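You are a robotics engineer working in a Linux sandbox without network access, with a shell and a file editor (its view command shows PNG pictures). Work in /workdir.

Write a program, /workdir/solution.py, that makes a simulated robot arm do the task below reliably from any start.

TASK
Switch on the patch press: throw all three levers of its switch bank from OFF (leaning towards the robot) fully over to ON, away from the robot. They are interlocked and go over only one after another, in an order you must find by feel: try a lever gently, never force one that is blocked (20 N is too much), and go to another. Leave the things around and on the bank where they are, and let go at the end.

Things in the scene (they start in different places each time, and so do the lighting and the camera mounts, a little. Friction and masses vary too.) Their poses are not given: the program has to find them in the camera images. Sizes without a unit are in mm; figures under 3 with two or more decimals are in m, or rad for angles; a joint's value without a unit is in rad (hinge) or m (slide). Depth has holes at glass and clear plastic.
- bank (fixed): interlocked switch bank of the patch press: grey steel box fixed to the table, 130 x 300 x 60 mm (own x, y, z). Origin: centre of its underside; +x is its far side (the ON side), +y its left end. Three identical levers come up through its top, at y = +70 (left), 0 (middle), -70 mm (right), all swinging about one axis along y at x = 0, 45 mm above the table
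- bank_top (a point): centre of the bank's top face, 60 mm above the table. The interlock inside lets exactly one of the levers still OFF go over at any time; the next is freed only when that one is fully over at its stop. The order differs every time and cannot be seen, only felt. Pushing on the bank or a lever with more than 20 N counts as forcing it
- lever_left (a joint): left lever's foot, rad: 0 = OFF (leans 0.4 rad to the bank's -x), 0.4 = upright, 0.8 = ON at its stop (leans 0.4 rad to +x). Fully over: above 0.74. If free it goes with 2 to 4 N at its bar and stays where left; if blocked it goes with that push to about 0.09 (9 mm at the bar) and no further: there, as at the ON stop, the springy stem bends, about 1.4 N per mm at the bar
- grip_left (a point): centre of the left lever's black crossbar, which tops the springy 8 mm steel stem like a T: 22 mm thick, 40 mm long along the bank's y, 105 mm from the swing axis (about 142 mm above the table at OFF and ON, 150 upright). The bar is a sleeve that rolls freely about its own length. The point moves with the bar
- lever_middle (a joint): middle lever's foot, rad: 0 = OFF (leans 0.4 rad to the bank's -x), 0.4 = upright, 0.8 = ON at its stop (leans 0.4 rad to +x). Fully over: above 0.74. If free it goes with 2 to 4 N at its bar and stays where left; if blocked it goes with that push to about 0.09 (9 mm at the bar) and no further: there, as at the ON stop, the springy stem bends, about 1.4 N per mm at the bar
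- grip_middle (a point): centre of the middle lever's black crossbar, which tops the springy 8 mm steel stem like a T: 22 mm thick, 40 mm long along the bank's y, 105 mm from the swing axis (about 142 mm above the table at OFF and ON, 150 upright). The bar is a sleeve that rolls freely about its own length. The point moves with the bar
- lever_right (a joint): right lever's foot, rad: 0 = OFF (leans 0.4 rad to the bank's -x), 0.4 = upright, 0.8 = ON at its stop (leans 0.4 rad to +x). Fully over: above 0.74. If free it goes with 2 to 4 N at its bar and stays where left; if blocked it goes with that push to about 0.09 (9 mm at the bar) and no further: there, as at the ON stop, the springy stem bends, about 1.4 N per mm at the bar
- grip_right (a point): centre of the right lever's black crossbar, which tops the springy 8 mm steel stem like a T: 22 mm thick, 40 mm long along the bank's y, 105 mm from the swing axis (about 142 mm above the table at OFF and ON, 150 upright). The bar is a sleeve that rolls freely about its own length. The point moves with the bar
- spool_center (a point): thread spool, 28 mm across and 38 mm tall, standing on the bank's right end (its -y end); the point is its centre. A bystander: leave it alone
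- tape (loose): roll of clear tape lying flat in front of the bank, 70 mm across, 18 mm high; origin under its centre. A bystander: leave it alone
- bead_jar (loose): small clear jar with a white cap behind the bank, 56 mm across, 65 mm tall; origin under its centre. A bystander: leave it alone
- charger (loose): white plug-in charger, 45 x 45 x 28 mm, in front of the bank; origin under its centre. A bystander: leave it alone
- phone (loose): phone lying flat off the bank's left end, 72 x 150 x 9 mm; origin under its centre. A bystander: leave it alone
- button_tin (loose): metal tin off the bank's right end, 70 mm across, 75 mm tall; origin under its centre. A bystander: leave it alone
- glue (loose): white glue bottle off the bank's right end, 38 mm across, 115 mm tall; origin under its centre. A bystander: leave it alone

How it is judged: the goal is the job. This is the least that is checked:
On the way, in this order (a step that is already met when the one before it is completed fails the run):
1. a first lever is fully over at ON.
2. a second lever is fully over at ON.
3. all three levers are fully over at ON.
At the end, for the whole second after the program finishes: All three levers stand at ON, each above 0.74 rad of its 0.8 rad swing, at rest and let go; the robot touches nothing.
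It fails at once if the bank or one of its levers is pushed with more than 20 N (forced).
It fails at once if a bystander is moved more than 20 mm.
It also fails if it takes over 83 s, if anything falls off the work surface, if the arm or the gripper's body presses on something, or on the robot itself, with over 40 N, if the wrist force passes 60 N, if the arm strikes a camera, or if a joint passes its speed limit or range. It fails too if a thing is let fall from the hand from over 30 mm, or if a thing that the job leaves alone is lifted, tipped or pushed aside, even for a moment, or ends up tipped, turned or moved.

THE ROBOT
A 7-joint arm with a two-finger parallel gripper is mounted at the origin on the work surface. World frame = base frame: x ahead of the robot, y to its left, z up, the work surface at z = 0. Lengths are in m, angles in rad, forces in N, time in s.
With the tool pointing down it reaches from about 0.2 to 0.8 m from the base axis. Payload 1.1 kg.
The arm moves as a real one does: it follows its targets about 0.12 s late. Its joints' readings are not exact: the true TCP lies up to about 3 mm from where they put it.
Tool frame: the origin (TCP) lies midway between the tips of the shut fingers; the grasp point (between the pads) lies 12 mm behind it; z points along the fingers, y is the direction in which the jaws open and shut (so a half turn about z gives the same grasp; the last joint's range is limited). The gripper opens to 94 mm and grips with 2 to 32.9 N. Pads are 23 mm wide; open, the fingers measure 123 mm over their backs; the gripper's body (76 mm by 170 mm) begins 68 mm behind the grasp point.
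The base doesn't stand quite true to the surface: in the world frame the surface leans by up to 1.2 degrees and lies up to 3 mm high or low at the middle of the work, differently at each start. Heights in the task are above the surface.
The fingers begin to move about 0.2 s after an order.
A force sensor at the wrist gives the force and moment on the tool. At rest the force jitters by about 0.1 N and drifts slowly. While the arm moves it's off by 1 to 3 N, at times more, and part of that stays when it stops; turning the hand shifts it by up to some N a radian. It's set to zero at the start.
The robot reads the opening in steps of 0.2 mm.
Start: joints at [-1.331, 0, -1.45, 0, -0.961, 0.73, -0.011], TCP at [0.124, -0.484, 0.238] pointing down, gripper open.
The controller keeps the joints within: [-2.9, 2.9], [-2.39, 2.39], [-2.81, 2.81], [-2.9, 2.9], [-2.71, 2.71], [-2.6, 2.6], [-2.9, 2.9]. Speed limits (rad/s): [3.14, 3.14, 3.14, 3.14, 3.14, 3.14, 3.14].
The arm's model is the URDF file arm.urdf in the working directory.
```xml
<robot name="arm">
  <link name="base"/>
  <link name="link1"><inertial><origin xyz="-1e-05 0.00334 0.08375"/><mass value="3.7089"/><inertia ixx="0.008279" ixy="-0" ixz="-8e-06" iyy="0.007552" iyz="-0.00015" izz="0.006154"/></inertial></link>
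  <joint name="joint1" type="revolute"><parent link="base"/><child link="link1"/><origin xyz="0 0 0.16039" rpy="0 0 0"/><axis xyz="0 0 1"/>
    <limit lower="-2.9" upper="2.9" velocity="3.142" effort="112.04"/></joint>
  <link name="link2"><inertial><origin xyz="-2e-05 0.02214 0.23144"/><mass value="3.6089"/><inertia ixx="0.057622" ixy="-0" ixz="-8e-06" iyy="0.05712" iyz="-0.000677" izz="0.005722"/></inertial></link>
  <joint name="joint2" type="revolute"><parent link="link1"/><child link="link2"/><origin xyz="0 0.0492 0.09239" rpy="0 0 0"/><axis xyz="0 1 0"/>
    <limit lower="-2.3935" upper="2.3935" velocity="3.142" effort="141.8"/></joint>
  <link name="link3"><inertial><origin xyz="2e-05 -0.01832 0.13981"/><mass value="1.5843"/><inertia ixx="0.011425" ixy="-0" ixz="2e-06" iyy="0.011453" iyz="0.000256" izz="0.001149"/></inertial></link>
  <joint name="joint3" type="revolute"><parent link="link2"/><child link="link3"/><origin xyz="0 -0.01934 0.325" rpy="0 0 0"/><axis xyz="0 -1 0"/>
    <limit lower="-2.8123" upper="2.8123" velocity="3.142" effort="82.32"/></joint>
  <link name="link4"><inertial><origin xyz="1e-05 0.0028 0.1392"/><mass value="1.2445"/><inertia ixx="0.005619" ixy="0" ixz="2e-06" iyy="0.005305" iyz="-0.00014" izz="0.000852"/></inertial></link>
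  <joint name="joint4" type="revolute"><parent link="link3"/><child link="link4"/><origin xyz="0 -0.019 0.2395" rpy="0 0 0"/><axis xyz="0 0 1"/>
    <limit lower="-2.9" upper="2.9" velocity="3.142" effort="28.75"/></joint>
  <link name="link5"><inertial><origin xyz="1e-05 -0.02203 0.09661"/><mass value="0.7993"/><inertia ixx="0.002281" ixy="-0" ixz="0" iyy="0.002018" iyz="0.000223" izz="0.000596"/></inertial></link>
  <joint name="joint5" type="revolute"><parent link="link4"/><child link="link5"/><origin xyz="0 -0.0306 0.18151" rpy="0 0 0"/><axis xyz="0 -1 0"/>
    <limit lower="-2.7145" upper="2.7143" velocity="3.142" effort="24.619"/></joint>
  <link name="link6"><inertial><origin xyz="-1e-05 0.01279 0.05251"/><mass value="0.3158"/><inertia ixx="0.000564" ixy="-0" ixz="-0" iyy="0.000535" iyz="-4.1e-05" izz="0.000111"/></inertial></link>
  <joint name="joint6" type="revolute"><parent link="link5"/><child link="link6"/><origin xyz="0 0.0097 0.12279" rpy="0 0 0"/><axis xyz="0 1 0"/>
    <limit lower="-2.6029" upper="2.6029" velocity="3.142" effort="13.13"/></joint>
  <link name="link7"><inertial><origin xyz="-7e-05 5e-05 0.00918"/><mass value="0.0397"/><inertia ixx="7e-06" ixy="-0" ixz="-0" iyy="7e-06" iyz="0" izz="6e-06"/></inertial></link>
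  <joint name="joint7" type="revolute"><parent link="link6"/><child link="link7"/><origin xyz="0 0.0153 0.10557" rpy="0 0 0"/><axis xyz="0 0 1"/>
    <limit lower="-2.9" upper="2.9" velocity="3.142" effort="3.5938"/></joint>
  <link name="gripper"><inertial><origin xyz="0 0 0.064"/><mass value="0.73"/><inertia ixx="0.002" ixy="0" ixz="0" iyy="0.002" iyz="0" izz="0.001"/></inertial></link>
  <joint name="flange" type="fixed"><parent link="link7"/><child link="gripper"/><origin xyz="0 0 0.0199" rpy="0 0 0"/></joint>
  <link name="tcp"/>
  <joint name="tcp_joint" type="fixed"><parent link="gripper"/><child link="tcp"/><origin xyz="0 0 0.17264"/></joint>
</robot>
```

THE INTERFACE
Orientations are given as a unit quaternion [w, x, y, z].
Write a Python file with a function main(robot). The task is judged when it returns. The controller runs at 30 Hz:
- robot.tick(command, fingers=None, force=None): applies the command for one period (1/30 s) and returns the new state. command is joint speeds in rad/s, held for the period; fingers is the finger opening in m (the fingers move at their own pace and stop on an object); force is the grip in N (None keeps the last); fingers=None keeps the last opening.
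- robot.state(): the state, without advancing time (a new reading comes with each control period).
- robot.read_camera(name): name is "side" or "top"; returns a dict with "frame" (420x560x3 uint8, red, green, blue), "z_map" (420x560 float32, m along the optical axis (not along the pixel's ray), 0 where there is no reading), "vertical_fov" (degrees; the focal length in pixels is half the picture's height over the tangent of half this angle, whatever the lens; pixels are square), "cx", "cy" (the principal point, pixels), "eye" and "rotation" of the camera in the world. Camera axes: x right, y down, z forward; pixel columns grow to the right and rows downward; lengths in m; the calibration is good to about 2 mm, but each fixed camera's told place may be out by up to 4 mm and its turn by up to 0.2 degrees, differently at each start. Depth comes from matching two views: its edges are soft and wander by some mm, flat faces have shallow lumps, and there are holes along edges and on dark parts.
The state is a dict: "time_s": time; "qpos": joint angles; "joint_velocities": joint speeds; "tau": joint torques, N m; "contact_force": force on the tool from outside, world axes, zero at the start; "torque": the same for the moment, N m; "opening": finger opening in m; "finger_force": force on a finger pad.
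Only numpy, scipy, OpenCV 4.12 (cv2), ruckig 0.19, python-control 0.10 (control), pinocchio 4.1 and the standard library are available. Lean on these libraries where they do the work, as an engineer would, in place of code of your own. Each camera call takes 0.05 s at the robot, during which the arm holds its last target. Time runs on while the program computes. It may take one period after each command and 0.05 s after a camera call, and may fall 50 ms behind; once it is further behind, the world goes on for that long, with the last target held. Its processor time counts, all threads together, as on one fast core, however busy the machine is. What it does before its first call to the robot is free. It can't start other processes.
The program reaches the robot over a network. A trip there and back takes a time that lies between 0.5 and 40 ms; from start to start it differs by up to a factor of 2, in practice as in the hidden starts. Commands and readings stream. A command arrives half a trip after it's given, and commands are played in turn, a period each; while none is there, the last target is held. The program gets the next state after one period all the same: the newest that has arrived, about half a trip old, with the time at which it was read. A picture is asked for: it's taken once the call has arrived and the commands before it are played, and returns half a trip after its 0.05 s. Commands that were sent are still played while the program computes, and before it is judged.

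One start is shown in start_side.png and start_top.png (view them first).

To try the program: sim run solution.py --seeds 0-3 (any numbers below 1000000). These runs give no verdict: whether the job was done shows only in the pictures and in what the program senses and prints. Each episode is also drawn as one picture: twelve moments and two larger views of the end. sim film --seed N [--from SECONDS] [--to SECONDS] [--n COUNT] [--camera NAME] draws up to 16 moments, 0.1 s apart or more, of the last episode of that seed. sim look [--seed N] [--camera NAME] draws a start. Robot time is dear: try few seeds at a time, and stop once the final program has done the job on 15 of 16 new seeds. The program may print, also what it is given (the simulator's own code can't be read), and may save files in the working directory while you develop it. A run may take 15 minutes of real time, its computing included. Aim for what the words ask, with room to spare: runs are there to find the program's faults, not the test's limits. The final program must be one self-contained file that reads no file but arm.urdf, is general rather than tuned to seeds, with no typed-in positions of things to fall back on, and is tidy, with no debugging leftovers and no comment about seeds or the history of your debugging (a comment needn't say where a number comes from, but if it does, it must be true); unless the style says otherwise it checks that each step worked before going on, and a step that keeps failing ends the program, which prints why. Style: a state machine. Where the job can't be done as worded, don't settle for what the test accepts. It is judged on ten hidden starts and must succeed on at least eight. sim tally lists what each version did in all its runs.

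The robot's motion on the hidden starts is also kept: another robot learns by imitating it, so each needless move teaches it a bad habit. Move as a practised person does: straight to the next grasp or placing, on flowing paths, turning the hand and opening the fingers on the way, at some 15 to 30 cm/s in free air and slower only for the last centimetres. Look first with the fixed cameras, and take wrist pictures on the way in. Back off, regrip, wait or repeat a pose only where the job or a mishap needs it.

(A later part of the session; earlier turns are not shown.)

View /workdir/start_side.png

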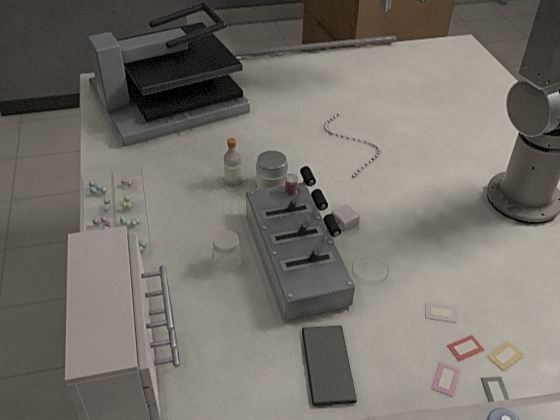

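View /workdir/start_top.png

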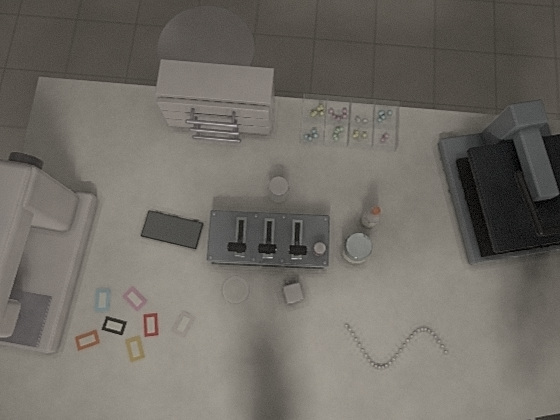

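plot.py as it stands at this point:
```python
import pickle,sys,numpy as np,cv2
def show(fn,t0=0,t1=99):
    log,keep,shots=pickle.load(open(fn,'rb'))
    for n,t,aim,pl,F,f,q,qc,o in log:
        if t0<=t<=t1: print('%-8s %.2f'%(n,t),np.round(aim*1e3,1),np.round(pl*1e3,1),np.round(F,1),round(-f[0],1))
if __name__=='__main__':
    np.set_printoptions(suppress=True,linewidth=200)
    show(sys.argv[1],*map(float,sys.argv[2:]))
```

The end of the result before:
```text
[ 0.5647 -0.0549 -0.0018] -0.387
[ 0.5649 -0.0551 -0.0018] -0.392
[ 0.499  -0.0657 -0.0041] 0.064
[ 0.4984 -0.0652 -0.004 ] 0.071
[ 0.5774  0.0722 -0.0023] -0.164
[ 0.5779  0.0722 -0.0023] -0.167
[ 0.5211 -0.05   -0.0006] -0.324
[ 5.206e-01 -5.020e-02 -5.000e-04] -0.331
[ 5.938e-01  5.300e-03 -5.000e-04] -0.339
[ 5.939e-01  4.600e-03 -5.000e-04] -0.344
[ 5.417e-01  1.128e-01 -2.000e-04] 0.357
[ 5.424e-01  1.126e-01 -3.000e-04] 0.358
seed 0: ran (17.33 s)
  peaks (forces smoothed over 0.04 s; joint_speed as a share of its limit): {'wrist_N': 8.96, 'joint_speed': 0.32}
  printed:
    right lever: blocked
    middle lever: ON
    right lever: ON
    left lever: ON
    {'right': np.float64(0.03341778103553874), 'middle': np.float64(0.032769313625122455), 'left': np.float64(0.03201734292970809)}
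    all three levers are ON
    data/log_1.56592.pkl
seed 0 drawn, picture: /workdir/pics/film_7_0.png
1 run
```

View /workdir/pics/film_7_0.png

```bash
cd /workdir; python3 plot.py data/log_1.56592.pkl 0 10.5
```

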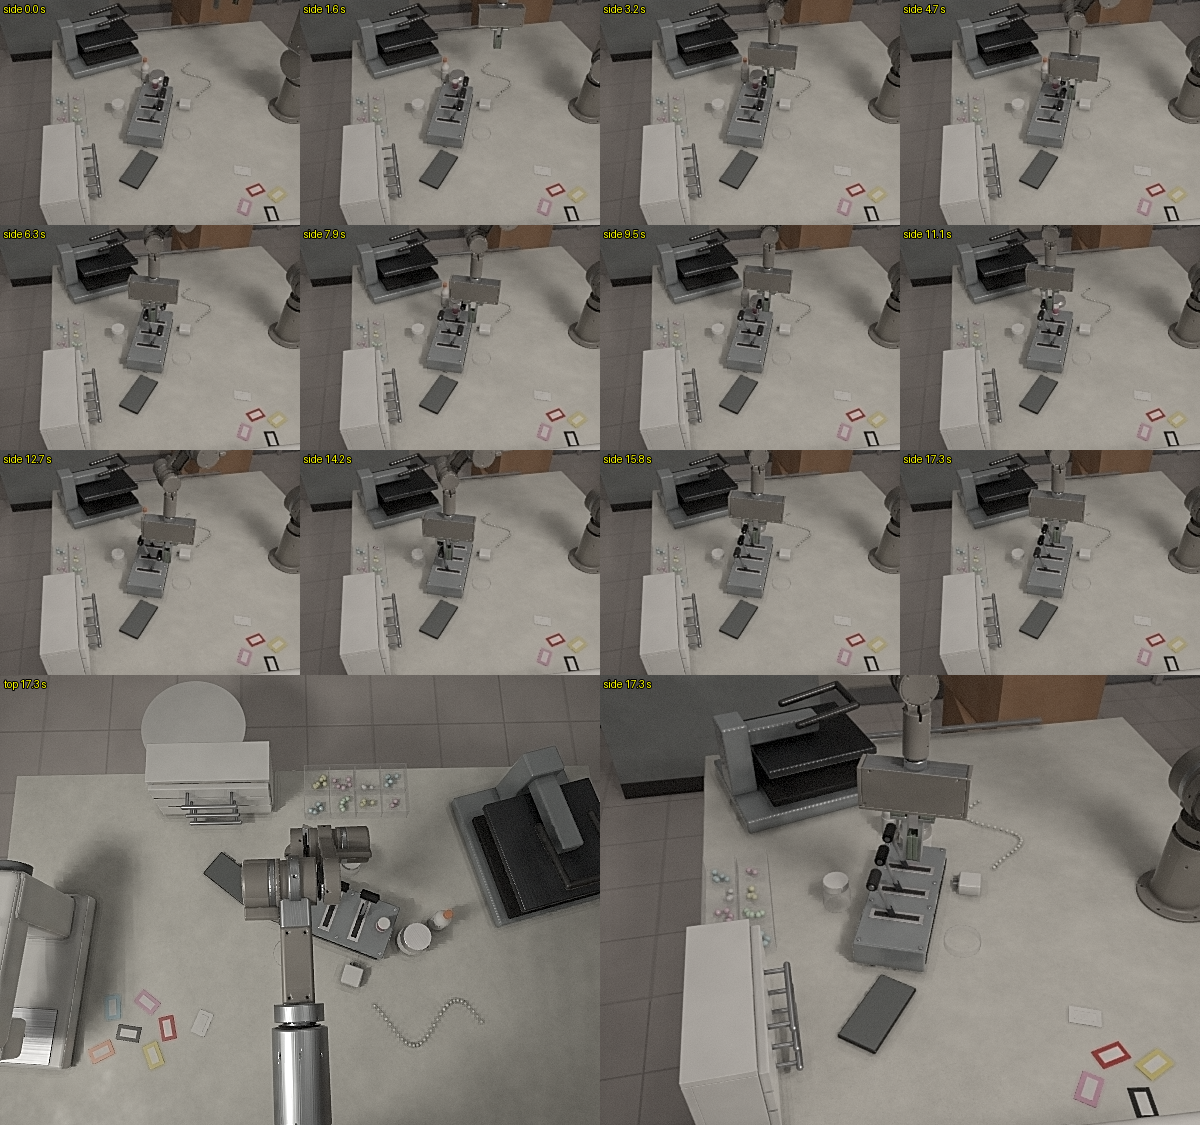

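```text
approach 0.14 [-248.  -561.2  243.9] [-248.1 -561.3  244. ] [0.1 0.2 0. ] -0.1
approach 0.17 [-247.5 -560.7  243.4] [-248.1 -561.4  244.1] [-0.3  0.6 -0.6] 0.3
approach 0.21 [-246.1 -559.3  242.4] [-248.  -561.5  244.7] [-0.4  0.2  0.2] 0.4
approach 0.24 [-243.9 -556.8  241.2] [-247.9 -561.6  245.3] [-0.2  0.   0.2] 0.2
approach 0.28 [-241.4 -553.2  240. ] [-247.7 -561.9  245.4] [-0.4 -0.8  0.2] 0.4
approach 0.31 [-238.7 -548.5  238.9] [-247.  -561.3  245. ] [-1.  -0.3 -0.6] 1.0
approach 0.34 [-236.1 -542.7  237.7] [-245.3 -560.1  245.2] [-1.1 -0.3  0.8] 1.1
approach 0.38 [-233.4 -535.7  236.5] [-243.  -558.1  244.6] [-1.1 -0.1  1.4] 1.1
approach 0.41 [-230.8 -527.7  235.3] [-240.1 -555.   243.2] [-0.4 -1.5  0.7] 0.4
approach 0.44 [-228.2 -519.1  234.2] [-237.5 -550.3  241.4] [ 0.3 -1.2  0.5] -0.3
approach 0.47 [-225.5 -510.3  233. ] [-235.  -544.2  239.5] [ 0.9 -0.8 -0.6] -0.9
approach 0.51 [-222.9 -501.5  231.8] [-232.5 -537.   237.9] [-0.3 -0.3 -0.3] 0.3
approach 0.54 [-220.2 -492.7  230.6] [-229.9 -529.1  236.6] [-0.1 -0.4 -1.3] 0.1
approach 0.57 [-217.6 -483.9  229.5] [-227.3 -520.8  235.5] [-0.7  0.4 -1.2] 0.7
approach 0.61 [-215.  -475.1  228.3] [-224.6 -512.2  234.5] [-0.2 -0.   0.2] 0.2
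approach 0.64 [-212.3 -466.2  227.1] [-221.9 -503.6  233.5] [-0.1  0.9  0.3] 0.1
approach 0.68 [-209.7 -457.4  225.9] [-219.2 -494.9  232.6] [-0.6  0.   0.3] 0.6
approach 0.71 [-207.1 -448.6  224.7] [-216.5 -486.2  231.6] [-0.1 -0.7  0.4] 0.1
approach 0.74 [-204.4 -439.8  223.6] [-213.8 -477.4  230.5] [-0.2 -0.8 -0.1] 0.2
approach 0.78 [-201.8 -431.   222.4] [-211.1 -468.6  229.5] [-0.2 -0.1  0.7] 0.2
approach 0.81 [-199.1 -422.2  221.2] [-208.4 -459.9  228.3] [ 0.3 -0.5 -0.2] -0.3
approach 0.84 [-196.5 -413.4  220. ] [-205.7 -451.1  227.2] [ 1.1 -0.4 -0. ] -1.1
approach 0.88 [-193.9 -404.6  218.9] [-203.  -442.4  226.1] [ 1.   0.  -0.5] -1.0
approach 0.91 [-191.2 -395.8  217.7] [-200.3 -433.7  224.9] [ 1.3 -0.4 -0.8] -1.3
approach 0.94 [-188.6 -387.   216.5] [-197.6 -424.9  223.8] [ 1.  -1.1 -0.6] -1.0
approach 0.97 [-186.  -378.2  215.3] [-194.7 -416.   222.6] [ 0.6 -0.5 -0.4] -0.6
approach 1.01 [-183.3 -369.4  214.2] [-191.9 -407.   221.5] [ 1.8  0.6 -0.5] -1.8
approach 1.04 [-180.7 -360.6  213. ] [-189.1 -398.2  220.3] [1.4 0.7 0.5] -1.4
approach 1.07 [-178.1 -351.8  211.8] [-186.3 -389.4  219.1] [1.1 0.8 0.1] -1.1
approach 1.11 [-175.4 -343.   210.7] [-183.6 -380.6  218. ] [ 1.7  0.5 -0.3] -1.7
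approach 1.14 [-172.8 -334.2  209.5] [-180.8 -371.7  216.8] [ 1.7  0.7 -0. ] -1.7
approach 1.18 [-170.2 -325.5  208.3] [-178.1 -362.9  215.7] [ 2.2 -0.5 -0. ] -2.2
approach 1.21 [-167.6 -316.7  207.1] [-175.5 -354.   214.5] [ 2.2  1.1 -0.4] -2.2
approach 1.24 [-164.9 -307.9  206. ] [-173.  -345.1  213.3] [ 1.1  0.4 -0.1] -1.1
approach 1.27 [-162.3 -299.1  204.8] [-170.5 -336.2  212. ] [ 1.6 -0.2  0.1] -1.6
approach 1.31 [-159.7 -290.4  203.6] [-168.2 -327.2  210.8] [ 0.7  0.  -0.4] -0.7
approach 1.34 [-157.  -281.6  202.4] [-165.9 -318.2  209.5] [ 1.7  0.3 -1.2] -1.7
approach 1.38 [-154.4 -272.8  201.3] [-163.7 -309.2  208.2] [ 1.5  1.1 -1. ] -1.5
approach 1.41 [-151.8 -264.1  200.1] [-161.2 -300.3  207. ] [ 1.8  0.9 -0.5] -1.8
approach 1.44 [-149.2 -255.3  198.9] [-158.5 -291.6  205.8] [ 2.7 -0.7 -0.3] -2.7
approach 1.48 [-146.5 -246.6  197.8] [-155.7 -282.8  204.7] [2.3 0.2 0.1] -2.3
approach 1.51 [-143.9 -237.9  196.6] [-152.9 -274.1  203.5] [ 3.   0.6 -0.4] -3.0
approach 1.54 [-141.3 -229.1  195.4] [-150.2 -265.4  202.5] [ 2.1  0.5 -0.3] -2.1
approach 1.57 [-138.7 -220.4  194.3] [-147.5 -256.6  201.7] [ 2.2  0.2 -0.3] -2.2
approach 1.61 [-136.1 -211.7  193.1] [-144.7 -247.9  201.2] [2.4 1.  0.3] -2.4
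approach 1.64 [-133.5 -203.   191.9] [-141.8 -239.2  200.9] [3.1 0.2 1.4] -3.1
approach 1.68 [-130.9 -194.3  190.8] [-138.9 -230.4  200.5] [ 2.7 -0.5  0.1] -2.7
approach 1.71 [-128.2 -185.6  189.6] [-136.  -221.7  199.8] [3.4 0.4 0.2] -3.4
approach 1.74 [-125.6 -176.9  188.4] [-133.4 -213.   198.7] [3.3 0.3 0.5] -3.3
approach 1.77 [-123.  -168.3  187.3] [-130.9 -204.3  197.1] [ 2.5  0.7 -0.1] -2.5
approach 1.81 [-120.4 -159.7  186.1] [-128.7 -195.5  195.2] [ 2.8  0.2 -0.4] -2.8
approach 1.84 [-117.9 -151.1  184.9] [-126.6 -186.8  193. ] [ 3.4 -0.1 -0. ] -3.4
approach 1.88 [-115.7 -143.   183.2] [-124.7 -178.1  190.7] [ 3.4 -0.1 -0.3] -3.4
approach 1.91 [-113.4 -135.7  180.7] [-122.5 -169.5  188.7] [ 3.8 -0.3 -0.2] -3.8
approach 1.94 [-111.2 -129.3  177. ] [-120.1 -161.   186.9] [ 4.3  0.4 -0.3] -4.3
approach 1.98 [-109.  -123.5  172.6] [-117.7 -152.9  185.1] [ 3.8 -0.4  0.3] -3.8
approach 2.01 [-106.7 -117.6  167.9] [-115.5 -145.3  182.9] [ 4.2 -0.   0.5] -4.2
approach 2.04 [-104.5 -111.4  163.1] [-113.4 -138.3  180. ] [4.  0.5 0.2] -4.0
approach 2.08 [-102.3 -104.6  158.4] [-111.  -131.8  176.4] [ 3.5 -0.2 -0.2] -3.5
approach 2.11 [-100.   -97.7  153.7] [-108.4 -125.4  172.6] [ 3.6 -0.1  0.4] -3.6
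approach 2.14 [-97.8 -91.1 149. ] [-105.8 -119.   168.6] [3.1 0.1 0.3] -3.1
approach 2.17 [-95.6 -85.  144.3] [-103.2 -112.5  164.3] [ 3.1 -0.7  0.1] -3.1
approach 2.21 [-93.4 -79.9 139.7] [-100.8 -106.   159.8] [ 2.7 -0.8  0.2] -2.7
approach 2.24 [-91.2 -75.8 135.8] [-98.6 -99.6 155.1] [ 4.4 -0.5  0.3] -4.4
approach 2.27 [-89.1 -72.9 132.9] [-96.5 -93.7 150.2] [4.3 0.7 0.3] -4.3
probe    2.31 [-87.4 -71.  131. ] [-94.6 -88.3 145.4] [3.9 0.8 0.6] 0.4
probe    2.34 [-86.6 -70.2 130.2] [-93.1 -83.8 140.8] [ 4.2  0.6 -0.8] 0.0
probe    2.38 [-86.6 -70.  130. ] [-91.8 -80.1 137. ] [ 3.8 -0.3 -0.8] 0.5
probe    2.41 [-86.9 -70.  130. ] [-90.7 -77.3 134.1] [ 4.6  0.3 -1. ] -0.3
probe    2.44 [-87. -70. 130.] [-89.6 -75.3 132.2] [ 4.1  0.4 -1. ] 0.2
probe    2.48 [-86.6 -70.  130. ] [-88.8 -74.  131.2] [ 4.1 -0.2 -0.7] 0.1
probe    2.51 [-85.5 -70.  130. ] [-88.2 -73.2 130.9] [ 4.  -0.6 -0.7] 0.3
probe    2.54 [-83.9 -70.  130. ] [-87.7 -72.6 131. ] [ 3.6 -0.7 -0.2] 0.6
probe    2.58 [-82.3 -70.  130. ] [-86.9 -72.2 131.2] [ 3.9 -0.6  0. ] 0.4
probe    2.61 [-80.8 -70.  130. ] [-85.5 -71.8 131.6] [ 4.1 -0.5 -0.2] 0.2
probe    2.64 [-79.6 -70.  130. ] [-83.9 -71.4 131.8] [ 4.1 -0.4 -0.2] 0.2
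probe    2.67 [-78.4 -70.  130. ] [-82.1 -71.1 132. ] [ 4.2 -0.2 -0.1] 0.1
probe    2.71 [-77. -70. 130.] [-80.3 -70.7 132. ] [ 4.  -0.3 -0.3] 0.3
probe    2.74 [-75.5 -70.  130. ] [-78.7 -70.4 131.9] [ 4.4 -0.2 -0.6] -0.1
probe    2.77 [-73.9 -70.  130. ] [-77.5 -70.1 131.7] [ 4.3 -0.4 -0.6] -0.1
probe    2.81 [-72.2 -70.  130. ] [-76.4 -69.9 131.5] [ 4.1 -0.4 -0.1] 0.2
probe    2.84 [-70.6 -70.  130. ] [-75.2 -69.6 131.3] [ 4.1 -0.6 -0.1] 0.1
probe    2.88 [-69.2 -70.  130. ] [-73.8 -69.3 131.2] [ 4.2 -0.7 -0.2] 0.0
probe    2.91 [-67.9 -70.  130. ] [-72.3 -69.  131.1] [ 4.5 -0.7 -0. ] -0.2
probe    2.94 [-66.6 -70.  130. ] [-71.1 -68.9 131. ] [ 3.3 -0.6  0.3] 1.0
probe    2.98 [-65.3 -70.  130. ] [-70.5 -68.8 130.7] [ 1.7 -1.7  0.4] 2.6
probe    3.01 [-64.3 -70.  130. ] [-70.  -68.7 130.4] [ 0.6 -2.4  0.6] 3.7
probe    3.04 [-64.1 -70.  130. ] [-69.4 -68.6 130.1] [-0.  -2.6  0.6] 4.3
probe    3.08 [-64.3 -70.  130. ] [-68.6 -68.5 129.8] [ 0.2 -3.   0.4] 4.1
probe    3.11 [-64.7 -70.  130. ] [-67.5 -68.3 129.7] [ 0.7 -3.4  0.3] 3.6
probe    3.14 [-64.7 -70.  130. ] [-66.7 -68.2 129.7] [ 1.1 -4.1  0.2] 3.2
probe    3.17 [-64. -70. 130.] [-66.2 -68.1 129.8] [ 1.1 -4.  -0.2] 3.2
probe    3.21 [-62.9 -70.  130. ] [-66.  -68.1 129.9] [ 0.9 -4.1 -0.4] 3.4
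probe    3.24 [-61.7 -70.  130. ] [-65.8 -68.2 130.1] [ 0.4 -3.5 -0.1] 3.9
probe    3.27 [-60.9 -70.  130. ] [-65.2 -68.3 130.3] [ 0.1 -2.4  0.2] 4.2
probe    3.31 [-60.6 -70.  130. ] [-64.3 -68.5 130.5] [ 0.1 -1.8  0.1] 4.1
probe    3.34 [-60.7 -70.  130. ] [-63.1 -68.6 130.7] [ 0.3 -1.2  0.3] 4.0
probe    3.38 [-60.5 -70.  130. ] [-62.  -68.6 130.8] [ 0.6 -1.4  0.2] 3.7
probe    3.41 [-59.8 -70.  130. ] [-61.2 -68.6 130.9] [ 0.7 -1.3  0.3] 3.6
probe    3.44 [-58.6 -70.  130. ] [-60.8 -68.7 130.9] [ 0.2 -0.6  0.4] 4.1
probe    3.48 [-57.3 -70.  130. ] [-60.4 -68.7 130.9] [-0.4 -0.2  0.4] 4.7
probe    3.51 [-56.3 -70.  130. ] [-59.9 -68.7 130.9] [-1.2  0.2  0.1] 5.5
probe    3.54 [-55.9 -70.  130. ] [-59.2 -68.8 130.8] [-2.   0.2  0.3] 6.3
probe    3.58 [-55.9 -70.  130. ] [-58.4 -68.8 130.6] [-2.9  0.3  0.5] 7.2
probe    3.61 [-55.9 -70.  130. ] [-57.8 -68.8 130.4] [-3.8  0.4  0.2] 8.1
probe    3.64 [-55.8 -70.  130. ] [-57.4 -68.8 130.2] [-4.   0.1  0.3] 8.3
change   3.67 [-55.8 -70.  130. ] [-57.2 -68.8 130. ] [-4.5  0.4  0.4] 8.8
change   3.71 [-56.6 -70.  130. ] [-57.1 -68.8 129.8] [-4.5  0.2  0.3] 8.8
change   3.74 [-58.4 -70.  130. ] [-57.  -68.8 129.7] [-4.6  0.1  0.5] 8.9
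change   3.77 [-61.3 -70.  130. ] [-57.  -68.8 129.8] [-4.5  0.3  0.2] 8.8
change   3.81 [-65.2 -70.  130. ] [-57.  -68.8 129.8] [-4.3  0.3 -0.1] 8.6
change   3.84 [-69.7 -70.  130. ] [-57.5 -68.9 129.9] [-3.1  0.5 -0.6] 7.4
change   3.88 [-74.2 -70.  130. ] [-58.1 -69.  130.1] [-1.2  1.1 -0.5] 5.5
change   3.91 [-78.5 -69.9 130. ] [-59.5 -69.2 130.3] [ 0.9  2.3 -0.9] 3.4
change   3.94 [-82.  -69.4 130. ] [-61.3 -69.5 130.7] [ 2.5  1.  -1.2] 1.8
change   3.98 [-84.5 -68.  130. ] [-63.6 -70.  131.3] [ 4.6 -0.6 -0. ] -0.3
change   4.01 [-85.8 -65.5 130. ] [-66.5 -70.4 132. ] [4.3 0.  0.1] -0.0
change   4.04 [-86.3 -61.9 130. ] [-70.  -70.5 132.4] [ 4.2 -0.8  0.6] 0.1
change   4.08 [-86.4 -57.2 130. ] [-73.6 -69.8 132.6] [ 4.1 -1.3  0.6] 0.2
change   4.11 [-86.4 -51.3 130. ] [-76.6 -67.9 132.6] [ 4.  -1.3  0.3] 0.3
change   4.14 [-86.4 -44.5 130. ] [-78.6 -64.8 132.6] [ 4.  -2.2 -0.3] 0.3
change   4.17 [-86.4 -37.1 130. ] [-79.9 -60.5 132.4] [ 4.2 -1.8  0.1] 0.1
change   4.21 [-86.4 -29.6 130. ] [-81.1 -55.2 132.4] [ 4.5 -1.1  0.3] -0.2
change   4.24 [-86.4 -22.4 130. ] [-82.4 -49.3 132.2] [ 4.4 -1.3  1.2] -0.1
change   4.28 [-86.4 -16.  130. ] [-84.  -42.8 131.6] [ 4.  -0.8  0.4] 0.3
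change   4.31 [-86.4 -10.7 130. ] [-85.2 -36.1 131.1] [ 3.8 -0.5 -0.8] 0.4
change   4.34 [-86.4  -6.4 130. ] [-86.  -29.4 130.9] [ 3.6 -0.8 -0.6] 0.7
probe    4.38 [-86.3  -3.3 130. ] [-86.1 -23.  130.7] [ 3.3  0.3 -0. ] 0.3
probe    4.41 [-85.8  -1.3 130. ] [-86.1 -17.2 130.7] [3.5 0.6 0.1] 0.1
probe    4.44 [-84.5  -0.3 130. ] [-86.1 -12.3 130.7] [ 4.3  0.  -0. ] -0.8
probe    4.47 [-82.7  -0.  130. ] [-86.   -8.2 130.8] [ 4.   0.8 -0.4] -0.4
probe    4.51 [-80.7  -0.  130. ] [-85.5  -5.2 130.9] [ 4.   0.1 -0.2] -0.4
probe    4.54 [-78.9  -0.  130. ] [-84.5  -3.  130.9] [ 3.8  0.4 -0.1] -0.2
probe    4.58 [-77.6  -0.  130. ] [-83.1  -1.6 131. ] [ 3.9  0.  -0.3] -0.3
probe    4.61 [-76.6  -0.  130. ] [-81.4  -0.8 131. ] [ 3.9 -0.1  0.1] -0.3
probe    4.64 [-75.5  -0.  130. ] [-79.7  -0.2 131. ] [ 4.6 -0.6 -0. ] -1.0
probe    4.67 [-74.2  -0.  130. ] [-78.2   0.2 130.9] [ 4.2 -0.7 -0.2] -0.6
probe    4.71 [-72.7  -0.  130. ] [-77.1   0.6 130.8] [ 4.1 -0.6  0.2] -0.5
probe    4.74 [-71.1  -0.  130. ] [-76.    1.  130.7] [ 4.1 -0.7  0.1] -0.5
probe    4.78 [-69.7  -0.  130. ] [-74.8   1.3 130.7] [ 3.9 -1.   0. ] -0.4
probe    4.81 [-68.3  -0.  130. ] [-73.5   1.7 130.7] [ 4.  -0.9 -0.1] -0.4
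probe    4.84 [-67.1  -0.  130. ] [-72.2   2.2 130.7] [ 4.  -0.4  0.1] -0.4
probe    4.88 [-65.9  -0.  130. ] [-71.1   2.5 130.7] [ 3.1 -1.8  0.2] 0.5
probe    4.91 [-64.7  -0.  130. ] [-70.6   2.6 130.5] [ 2.1 -2.4  0.2] 1.5
probe    4.94 [-63.9  -0.  130. ] [-70.    2.8 130.2] [ 1.  -3.2  0.6] 2.6
probe    4.97 [-63.7  -0.  130. ] [-69.4   2.7 130. ] [-0.  -3.6  0.1] 3.6
probe    5.01 [-63.9  -0.  130. ] [-68.6   2.6 129.7] [ 0.3 -2.8  0.2] 3.3
probe    5.04 [-64.1  -0.  130. ] [-67.7   2.5 129.6] [ 0.5 -2.2  0.2] 3.1
probe    5.08 [-63.9  -0.  130. ] [-67.    2.3 129.7] [ 0.5 -1.3 -0.1] 3.1
probe    5.11 [-63.2  -0.  130. ] [-66.4   2.2 129.8] [ 0.1 -0.7  0.1] 3.5
probe    5.14 [-62.2  -0.  130. ] [-66.    2.1 130. ] [ 0.1 -0.1 -0.6] 3.5
probe    5.17 [-61.3  -0.  130. ] [-65.4   2.  130.2] [ 0.1  0.2 -0.1] 3.5
probe    5.21 [-60.6  -0.  130. ] [-64.7   1.9 130.5] [0.  0.9 0. ] 3.6
probe    5.24 [-60.  -0. 130.] [-63.8   1.9 130.7] [0.1 1.3 0.5] 3.5
probe    5.28 [-59.4  -0.  130. ] [-62.7   1.8 130.9] [0.2 1.6 0.3] 3.4
probe    5.31 [-58.6  -0.  130. ] [-61.7   1.7 131. ] [ 0.6  2.1 -0.1] 3.0
probe    5.34 [-57.6  -0.  130. ] [-60.7   1.7 131.1] [0.4 1.9 0.5] 3.2
probe    5.38 [-56.6  -0.  130. ] [-59.7   1.6 131.1] [0.1 2.6 0.5] 3.5
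probe    5.41 [-55.5  -0.  130. ] [-58.9   1.5 131.1] [-0.2  3.   0.2] 3.8
probe    5.44 [-54.5  -0.  130. ] [-57.9   1.3 131. ] [-0.   1.7  0.7] 3.6
probe    5.47 [-53.7  -0.  130. ] [-56.8   1.2 131. ] [0.1 1.9 0.5] 3.4
probe    5.51 [-52.9  -0.  130. ] [-55.8   1.1 130.9] [0.3 1.5 0.6] 3.3
probe    5.54 [-51.9  -0.  130. ] [-54.7   1.  130.9] [0.7 1.1 0.4] 2.9
probe    5.58 [-50.8  -0.  130. ] [-53.6   0.9 130.8] [0.3 1.1 0.3] 3.2
probe    5.61 [-49.6  -0.  130. ] [-52.6   0.8 130.8] [0.4 1.1 0.6] 3.2
probe    5.64 [-48.4  -0.  130. ] [-51.6   0.8 130.7] [0.  0.5 0.2] 3.6
probe    5.67 [-47.4  -0.  130. ] [-50.4   0.7 130.7] [0.7 0.6 0.6] 2.9
probe    5.71 [-46.4  -0.  130. ] [-49.2   0.7 130.7] [ 0.9 -0.2  0.6] 2.7
probe    5.74 [-45.3  -0.  130. ] [-48.    0.6 130.7] [1.  0.  0.6] 2.5
probe    5.78 [-44.1  -0.  130. ] [-47.    0.6 130.7] [0.7 0.1 0.5] 2.9
probe    5.81 [-42.8  -0.  130. ] [-45.9   0.4 130.7] [0.5 0.9 0.2] 3.0
probe    5.84 [-41.6  -0.  130. ] [-44.8   0.3 130.7] [0.9 0.4 0.1] 2.7
probe    5.88 [-40.5  -0.  130. ] [-43.7   0.3 130.7] [0.8 0.1 0.5] 2.8
probe    5.91 [-39.4  -0.  130. ] [-42.5   0.2 130.8] [0.7 0.2 0.2] 2.9
throw    5.94 [-38.2  -0.  130. ] [-41.3   0.1 130.8] [1.1 0.2 0.2] 2.5
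throw    5.97 [-36.8  -0.  130. ] [-40.2   0.1 130.8] [0.8 0.1 0.6] 2.8
throw    6.01 [-34.5  -0.  130. ] [-39.    0.1 130.8] [0.5 0.5 0.4] 3.0
throw    6.04 [-31.2  -0.  130. ] [-37.8   0.1 130.8] [0.7 0.2 0.4] 2.9
throw    6.08 [-26.9  -0.  130. ] [-36.4   0.1 130.9] [-0.2  0.5  0.4] 3.8
throw    6.11 [-22.1  -0.  130. ] [-34.5   0.1 131. ] [-0.5  0.4  0.5] 4.1
throw    6.14 [-17.1  -0.  130. ] [-31.8   0.1 131.1] [-1.1  0.2  0.4] 4.7
throw    6.17 [-12.1  -0.  130. ] [-28.3   0.1 131.1] [-1.  -0.1  0.8] 4.6
throw    6.21 [ -7.1  -0.  130. ] [-24.1   0.1 131.1] [-0.9 -0.5  0.2] 4.4
throw    6.24 [ -2.4  -0.  130. ] [-19.5   0.1 131. ] [-1.  -0.3 -0. ] 4.6
throw    6.28 [  1.6  -0.  130. ] [-14.7   0.2 130.9] [-0.8 -0.3 -0.1] 4.4
throw    6.31 [  4.6  -0.  130. ] [ -9.8   0.2 130.7] [-0.5 -0.7 -0.3] 4.1
seat     6.34 [  6.4  -0.  130. ] [ -5.2   0.2 130.5] [ 0.2 -0.2 -0.1] 3.4
seat     6.38 [  7.1  -0.  130. ] [ -1.    0.2 130.3] [ 1.2  0.2 -0.6] 2.4
seat     6.41 [  6.8  -0.  130. ] [  2.5   0.2 130.1] [ 1.2  0.1 -0.4] 2.4
seat     6.44 [  5.8  -0.  130. ] [  5.1   0.2 129.9] [ 1.4  0.2 -0.6] 2.2
seat     6.47 [  4.6  -0.  130. ] [  6.7   0.1 129.8] [ 1.4  0.4 -0.2] 2.2
seat     6.51 [  3.6  -0.  130. ] [  7.4   0.1 129.9] [ 1.6 -0.2 -0.4] 2.0
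seat     6.54 [  3.2  -0.  130. ] [  7.5   0.2 130.1] [1.2 0.  0.3] 2.3
seat     6.58 [  3.9  -0.  130. ] [  7.4   0.2 130. ] [ 1.6 -0.   0.1] 2.0
seat     6.61 [  5.6  -0.  130. ] [  7.4   0.1 129.9] [2.  0.3 0.5] 1.6
seat     6.64 [  7.8  -0.  130. ] [  7.2   0.1 129.7] [2.3 0.3 0.8] 1.3
seat     6.67 [ 10.2  -0.  130. ] [  6.9   0.  129.7] [ 2.1  0.6 -0.3] 1.5
seat     6.71 [ 12.3  -0.  130. ] [  7.2   0.1 130.4] [ 1.6  0.3 -0.2] 2.0
seat     6.74 [ 13.6  -0.  130. ] [  8.2   0.3 131.2] [-0.1 -0.5 -0.2] 3.6
seat     6.78 [ 13.9  -0.  130. ] [  9.7   0.4 131.8] [-0.5 -1.  -0.3] 4.1
seat     6.81 [ 13.8  -0.  130. ] [ 11.6   0.3 132. ] [ 0.6 -0.9 -0.4] 2.9
seat     6.84 [ 13.5  -0.  130. ] [ 13.3   0.3 132.1] [ 0.8 -0.4  0.1] 2.8
seat     6.88 [ 13.5  -0.  130. ] [ 14.    0.2 132. ] [-0.4 -0.2  0.6] 3.9
seat     6.91 [ 14.3  -0.  130. ] [ 14.    0.1 131.7] [-1.   0.5  0.9] 4.6
seat     6.94 [ 15.7  -0.  130. ] [ 13.9   0.1 131.6] [-0.8  0.6  1. ] 4.4
seat     6.97 [ 17.2  -0.  130. ] [ 14.    0.1 131.5] [-1.2  0.7  0.8] 4.8
seat     7.01 [ 18.4  -0.  130. ] [ 14.3   0.  131.5] [-1.9  0.5  0.7] 5.5
seat     7.04 [ 18.9  -0.  130. ] [ 14.9   0.  131.3] [-2.9  0.7  0.6] 6.5
seat     7.08 [ 18.7  -0.  130. ] [ 15.5  -0.  131.1] [-3.9  1.   0.9] 7.5
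seat     7.11 [ 18.3  -0.  130. ] [ 15.9  -0.1 130.9] [-4.7  1.4  1.8] 8.3
change   7.14 [ 17.9  -0.  130. ] [ 16.1  -0.1 130.7] [-4.9  1.4  2.2] 8.5
change   7.17 [ 17.1  -0.  130. ] [ 16.1  -0.1 130.6] [-4.9  1.6  2.2] 8.5
change   7.21 [ 15.6  -0.  130. ] [ 15.8  -0.2 130.6] [-4.5  1.7  2.1] 8.0
change   7.24 [ 13.1  -0.  130. ] [ 15.4  -0.3 130.5] [-3.6  2.5  1.8] 7.2
change   7.28 [  9.4  -0.  130. ] [ 15.3  -0.3 130.4] [-3.5  2.4  1.9] 7.1
change   7.31 [  4.7  -0.  130. ] [ 15.3  -0.3 130.4] [-2.9  2.6  1.5] 6.5
change   7.34 [ -1.2  -0.  130. ] [ 14.7  -0.4 130.5] [-1.4  3.2  1.8] 5.0
change   7.38 [ -8.2  -0.  130. ] [ 13.4  -0.7 130.5] [0.7 5.  0.8] 2.9
change   7.41 [-16.3  -0.  130. ] [ 11.3  -1.5 130.6] [3.5 0.7 0.4] 0.0
change   7.44 [-25.2  -0.  130. ] [  8.   -2.4 130.8] [ 4.9  0.  -0.3] -1.3
change   7.47 [-34.5  -0.  130. ] [  2.6  -3.4 130.9] [ 4.9 -0.1  0. ] -1.4
change   7.51 [-43.7  -0.  130. ] [ -4.4  -4.2 131.1] [ 4.5 -0.4 -0.3] -0.9
change   7.54 [-52.6  -0.  130. ] [-12.4  -4.6 131.3] [ 4.6  0.2 -0.3] -1.0
change   7.58 [-60.7  -0.  130. ] [-21.1  -4.7 131.5] [ 4.7 -0.1 -0.9] -1.1
change   7.61 [-67.6  -0.  130. ] [-30.   -4.7 131.8] [ 4.  -0.5 -0.6] -0.4
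change   7.64 [-73.5  -0.  130. ] [-38.7  -4.7 132.1] [ 3.8 -0.8 -0.2] -0.2
change   7.67 [-78.2  -0.1 130. ] [-46.8  -4.6 132.5] [ 2.9 -0.7 -0.2] 0.6
change   7.71 [-81.9  -0.6 130. ] [-54.2  -4.4 132.8] [ 3.1  0.1 -0.1] 0.5
change   7.74 [-84.4  -2.  130. ] [-60.6  -4.4 133.1] [ 3.1 -0.1  0.2] 0.5
change   7.78 [-85.8  -4.5 130. ] [-65.9  -4.5 133.3] [3.3 0.  0. ] 0.3
change   7.81 [-86.3  -8.1 130. ] [-70.2  -4.9 133.5] [ 3.8  0.3 -0.2] -0.2
change   7.84 [-86.4 -12.8 130. ] [-73.4  -5.9 133.5] [ 4.2 -0.9  0.4] -0.7
change   7.88 [-86.4 -18.7 130. ] [-76.2  -6.7 133.4] [3.9 0.4 0.4] -0.3
change   7.91 [-86.4 -25.5 130. ] [-78.4  -8.2 133.1] [3.5 1.2 0.5] 0.1
change   7.94 [-86.4 -32.9 130. ] [-80.2 -11.2 132.7] [3.5 0.8 0.4] 0.1
change   7.97 [-86.4 -40.4 130. ] [-81.4 -15.5 132.2] [ 3.4  0.1 -0.2] 0.2
change   8.01 [-86.4 -47.6 130. ] [-82.2 -21.1 131.8] [ 3.7 -0.3 -0.2] -0.1
change   8.04 [-86.4 -54.  130. ] [-82.7 -27.5 131.6] [ 3.7  0.1 -0.4] -0.1
change   8.07 [-86.4 -59.3 130. ] [-82.8 -34.3 131.4] [ 3.8  0.5 -0.3] -0.2
change   8.11 [-86.4 -63.6 130. ] [-82.9 -41.1 131.4] [ 4.1 -0.7  0.4] -0.5
probe    8.14 [-86.3 -66.7 130. ] [-82.9 -47.5 131.5] [ 3.6 -1.3  0.1] 0.5
probe    8.18 [-85.8 -68.7 130. ] [-82.9 -53.2 131.5] [ 3.5 -0.7  0.1] 0.6
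probe    8.21 [-84.4 -69.7 130. ] [-82.9 -58.1 131.5] [ 3.2 -0.9  0.6] 0.9
probe    8.24 [-82.4 -70.  130. ] [-82.9 -62.1 131.4] [ 4.  -1.   0.4] 0.1
probe    8.28 [-80. -70. 130.] [-82.9 -65.2 131.3] [ 4.4 -0.8  0. ] -0.3
probe    8.31 [-77.7 -70.  130. ] [-83.  -67.4 131.3] [ 3.5 -1.2 -0.2] 0.6
probe    8.34 [-76. -70. 130.] [-82.4 -68.9 131.5] [ 3.8 -1.1  1.3] 0.4
probe    8.38 [-75. -70. 130.] [-81.6 -69.7 131.1] [ 4.  -1.  -0.4] 0.2
probe    8.41 [-74.8 -70.  130. ] [-80.5 -70.2 130.7] [ 3.8 -0.8  0.1] 0.3
probe    8.44 [-74.8 -70.  130. ] [-79.1 -70.4 130.4] [ 3.8 -0.8 -0. ] 0.3
probe    8.47 [-74.5 -70.  130. ] [-77.8 -70.5 130.2] [ 4.3 -0.7  0.2] -0.1
probe    8.51 [-73.7 -70.  130. ] [-76.7 -70.5 130.2] [ 4.2  0.  -0.2] -0.0
probe    8.54 [-72.3 -70.  130. ] [-76.  -70.5 130.2] [ 4.3 -0.2 -0.1] -0.2
probe    8.57 [-70.7 -70.  130. ] [-75.4 -70.4 130.3] [ 4.1 -0.5 -0.3] 0.1
probe    8.61 [-69.2 -70.  130. ] [-74.4 -70.4 130.4] [ 4.  -0.8 -0.3] 0.2
probe    8.64 [-67.9 -70.  130. ] [-73.2 -70.3 130.6] [ 3.9 -1.  -0.1] 0.2
probe    8.68 [-66.9 -70.  130. ] [-71.6 -70.3 130.7] [ 4.1 -0.7 -0.3] -0.0
probe    8.71 [-65.8 -70.  130. ] [-70.  -70.2 130.8] [ 4.4 -0.8  0.4] -0.2
probe    8.74 [-64.6 -70.  130. ] [-68.5 -70.2 130.8] [ 4.5 -0.4  0.2] -0.3
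probe    8.78 [-63.2 -70.  130. ] [-67.2 -70.2 130.8] [ 5.  -0.2 -0.1] -0.9
probe    8.81 [-61.6 -70.  130. ] [-65.9 -70.3 130.7] [ 4.2 -0.4 -0.2] -0.1
probe    8.84 [-60. -70. 130.] [-64.7 -70.3 130.7] [ 3.9 -0.4 -0.2] 0.3
probe    8.88 [-58.6 -70.  130. ] [-63.3 -70.3 130.7] [ 3.9 -0.6 -0.5] 0.2
probe    8.91 [-57.4 -70.  130. ] [-62.2 -70.4 130.7] [ 2.8 -0.6  0.5] 1.4
probe    8.94 [-56.2 -70.  130. ] [-61.4 -70.5 130.5] [ 1.4 -0.3  0.3] 2.7
probe    8.97 [-55.5 -70.  130. ] [-60.7 -70.5 130.3] [ 0.7 -0.3  0.7] 3.5
probe    9.01 [-55.3 -70.  130. ] [-59.9 -70.6 130. ] [-0.1  0.3  0.8] 4.3
probe    9.04 [-55.4 -70.  130. ] [-58.9 -70.6 129.8] [0.  0.1 0.7] 4.1
probe    9.07 [-55.3 -70.  130. ] [-57.7 -70.5 129.8] [ 0.7 -0.2  0.6] 3.4
probe    9.11 [-54.7 -70.  130. ] [-56.7 -70.5 129.9] [ 0.8 -0.3  0.2] 3.4
probe    9.14 [-53.6 -70.  130. ] [-56.  -70.5 130. ] [1.  0.2 0.4] 3.1
probe    9.18 [-52.3 -70.  130. ] [-55.5 -70.4 130.1] [ 0.7 -0.   0.1] 3.4
probe    9.21 [-51.1 -70.  130. ] [-55.  -70.5 130.3] [ 0.3 -0.4 -0.2] 3.8
probe    9.24 [-50.2 -70.  130. ] [-54.2 -70.5 130.5] [0.1 0.  0.2] 4.0
probe    9.28 [-49.9 -70.  130. ] [-53.2 -70.4 130.6] [0.3 0.1 0.8] 3.9
probe    9.31 [-49.7 -70.  130. ] [-51.9 -70.4 130.7] [ 0.7 -0.5  0.3] 3.4
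probe    9.34 [-49.2 -70.  130. ] [-50.7 -70.4 130.8] [1.2 0.2 0.4] 3.0
probe    9.38 [-48.2 -70.  130. ] [-49.8 -70.4 130.8] [1.3 0.  0.4] 2.9
probe    9.41 [-46.8 -70.  130. ] [-49.2 -70.4 130.8] [ 0.8 -0.1  0.5] 3.3
probe    9.44 [-45.4 -70.  130. ] [-48.6 -70.4 130.8] [ 0.4 -0.   0.7] 3.7
probe    9.47 [-44.2 -70.  130. ] [-47.9 -70.4 130.8] [ 0.7 -0.1  0.4] 3.5
probe    9.51 [-43.4 -70.  130. ] [-46.9 -70.4 130.8] [0.3 0.  0. ] 3.8
probe    9.54 [-42.8 -70.  130. ] [-45.7 -70.4 130.9] [ 0.7 -0.1 -0.2] 3.4
probe    9.57 [-42. -70. 130.] [-44.5 -70.4 130.8] [ 1.  -0.2  0.2] 3.2
probe    9.61 [-40.9 -70.  130. ] [-43.3 -70.4 130.8] [ 1.5 -0.3  0.7] 2.7
throw    9.64 [-39.7 -70.  130. ] [-42.3 -70.4 130.8] [ 1.6 -0.5  0.4] 2.5
throw    9.68 [-37.9 -70.  130. ] [-41.5 -70.4 130.8] [ 1.  -0.7  0.6] 3.1
throw    9.71 [-35.2 -70.  130. ] [-40.6 -70.4 130.8] [ 0.6 -0.3  0. ] 3.6
throw    9.74 [-31.3 -70.  130. ] [-39.4 -70.3 130.8] [ 0.1 -0.7  0.3] 4.0
throw    9.78 [-26.7 -70.  130. ] [-37.9 -70.2 130.9] [-0.1 -1.   0.4] 4.3
throw    9.81 [-21.8 -70.  130. ] [-35.6 -70.2 131. ] [-0.5 -1.2  0.4] 4.6
throw    9.84 [-16.8 -70.  130. ] [-32.5 -70.2 131.1] [-0.7 -0.8  0.9] 4.9
throw    9.88 [-11.8 -70.  130. ] [-28.6 -70.2 131.1] [-0.9 -0.9  0.2] 5.0
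throw    9.91 [ -6.8 -70.  130. ] [-24.1 -70.2 131.1] [-0.7 -0.7 -0.3] 4.9
throw    9.94 [ -2.1 -70.  130. ] [-19.4 -70.2 131. ] [-0.5 -0.5 -0.6] 4.6
throw    9.97 [  1.8 -70.  130. ] [-14.5 -70.2 130.8] [-1.  -1.  -0.3] 5.2
throw    10.01 [  4.7 -70.  130. ] [ -9.6 -70.2 130.6] [-0.5 -0.5 -1. ] 4.6
seat     10.04 [  6.5 -70.  130. ] [ -5.  -70.2 130.4] [ 0.2 -0.2 -0.5] 4.0
seat     10.07 [  7.1 -70.  130. ] [ -0.8 -70.2 130.2] [ 0.6 -0.2 -0.3] 3.5
seat     10.11 [  6.7 -70.  130. ] [  2.6 -70.2 130. ] [ 1.5 -0.7 -0.2] 2.6
seat     10.14 [  5.6 -70.  130. ] [  5.2 -70.2 129.9] [ 1.8 -0.1 -0.7] 2.3
seat     10.18 [  4.4 -70.  130. ] [  6.7 -70.2 129.8] [ 2.  -0.4 -0.4] 2.1
seat     10.21 [  3.3 -70.  130. ] [  7.2 -70.2 129.8] [ 1.9 -0.6 -0.7] 2.2
seat     10.24 [  2.9 -70.  130. ] [  7.2 -70.1 129.9] [ 1.8 -0.6  0.2] 2.3
seat     10.28 [  3.6 -70.  130. ] [  7.2 -70.1 129.9] [ 1.8 -0.8 -0.1] 2.3
seat     10.31 [  5.2 -70.  130. ] [  7.2 -70.2 129.8] [ 2.  -0.9  0.1] 2.1
seat     10.34 [  7.4 -70.  130. ] [  7.  -70.2 129.7] [ 2.2 -0.7  0.5] 2.0
seat     10.38 [  9.7 -70.  130. ] [  6.9 -70.2 129.7] [ 2.4 -0.6  0.5] 1.7
seat     10.41 [ 11.7 -70.  130. ] [  6.9 -70.2 130. ] [ 0.9 -0.7 -0.6] 3.2
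seat     10.44 [ 13. -70. 130.] [  7.7 -70.1 130.8] [-0.1 -0.8 -0.3] 4.2
seat     10.47 [ 13.3 -70.  130. ] [  9.2 -69.9 131.4] [-0.  -1.9 -0.1] 4.1
```

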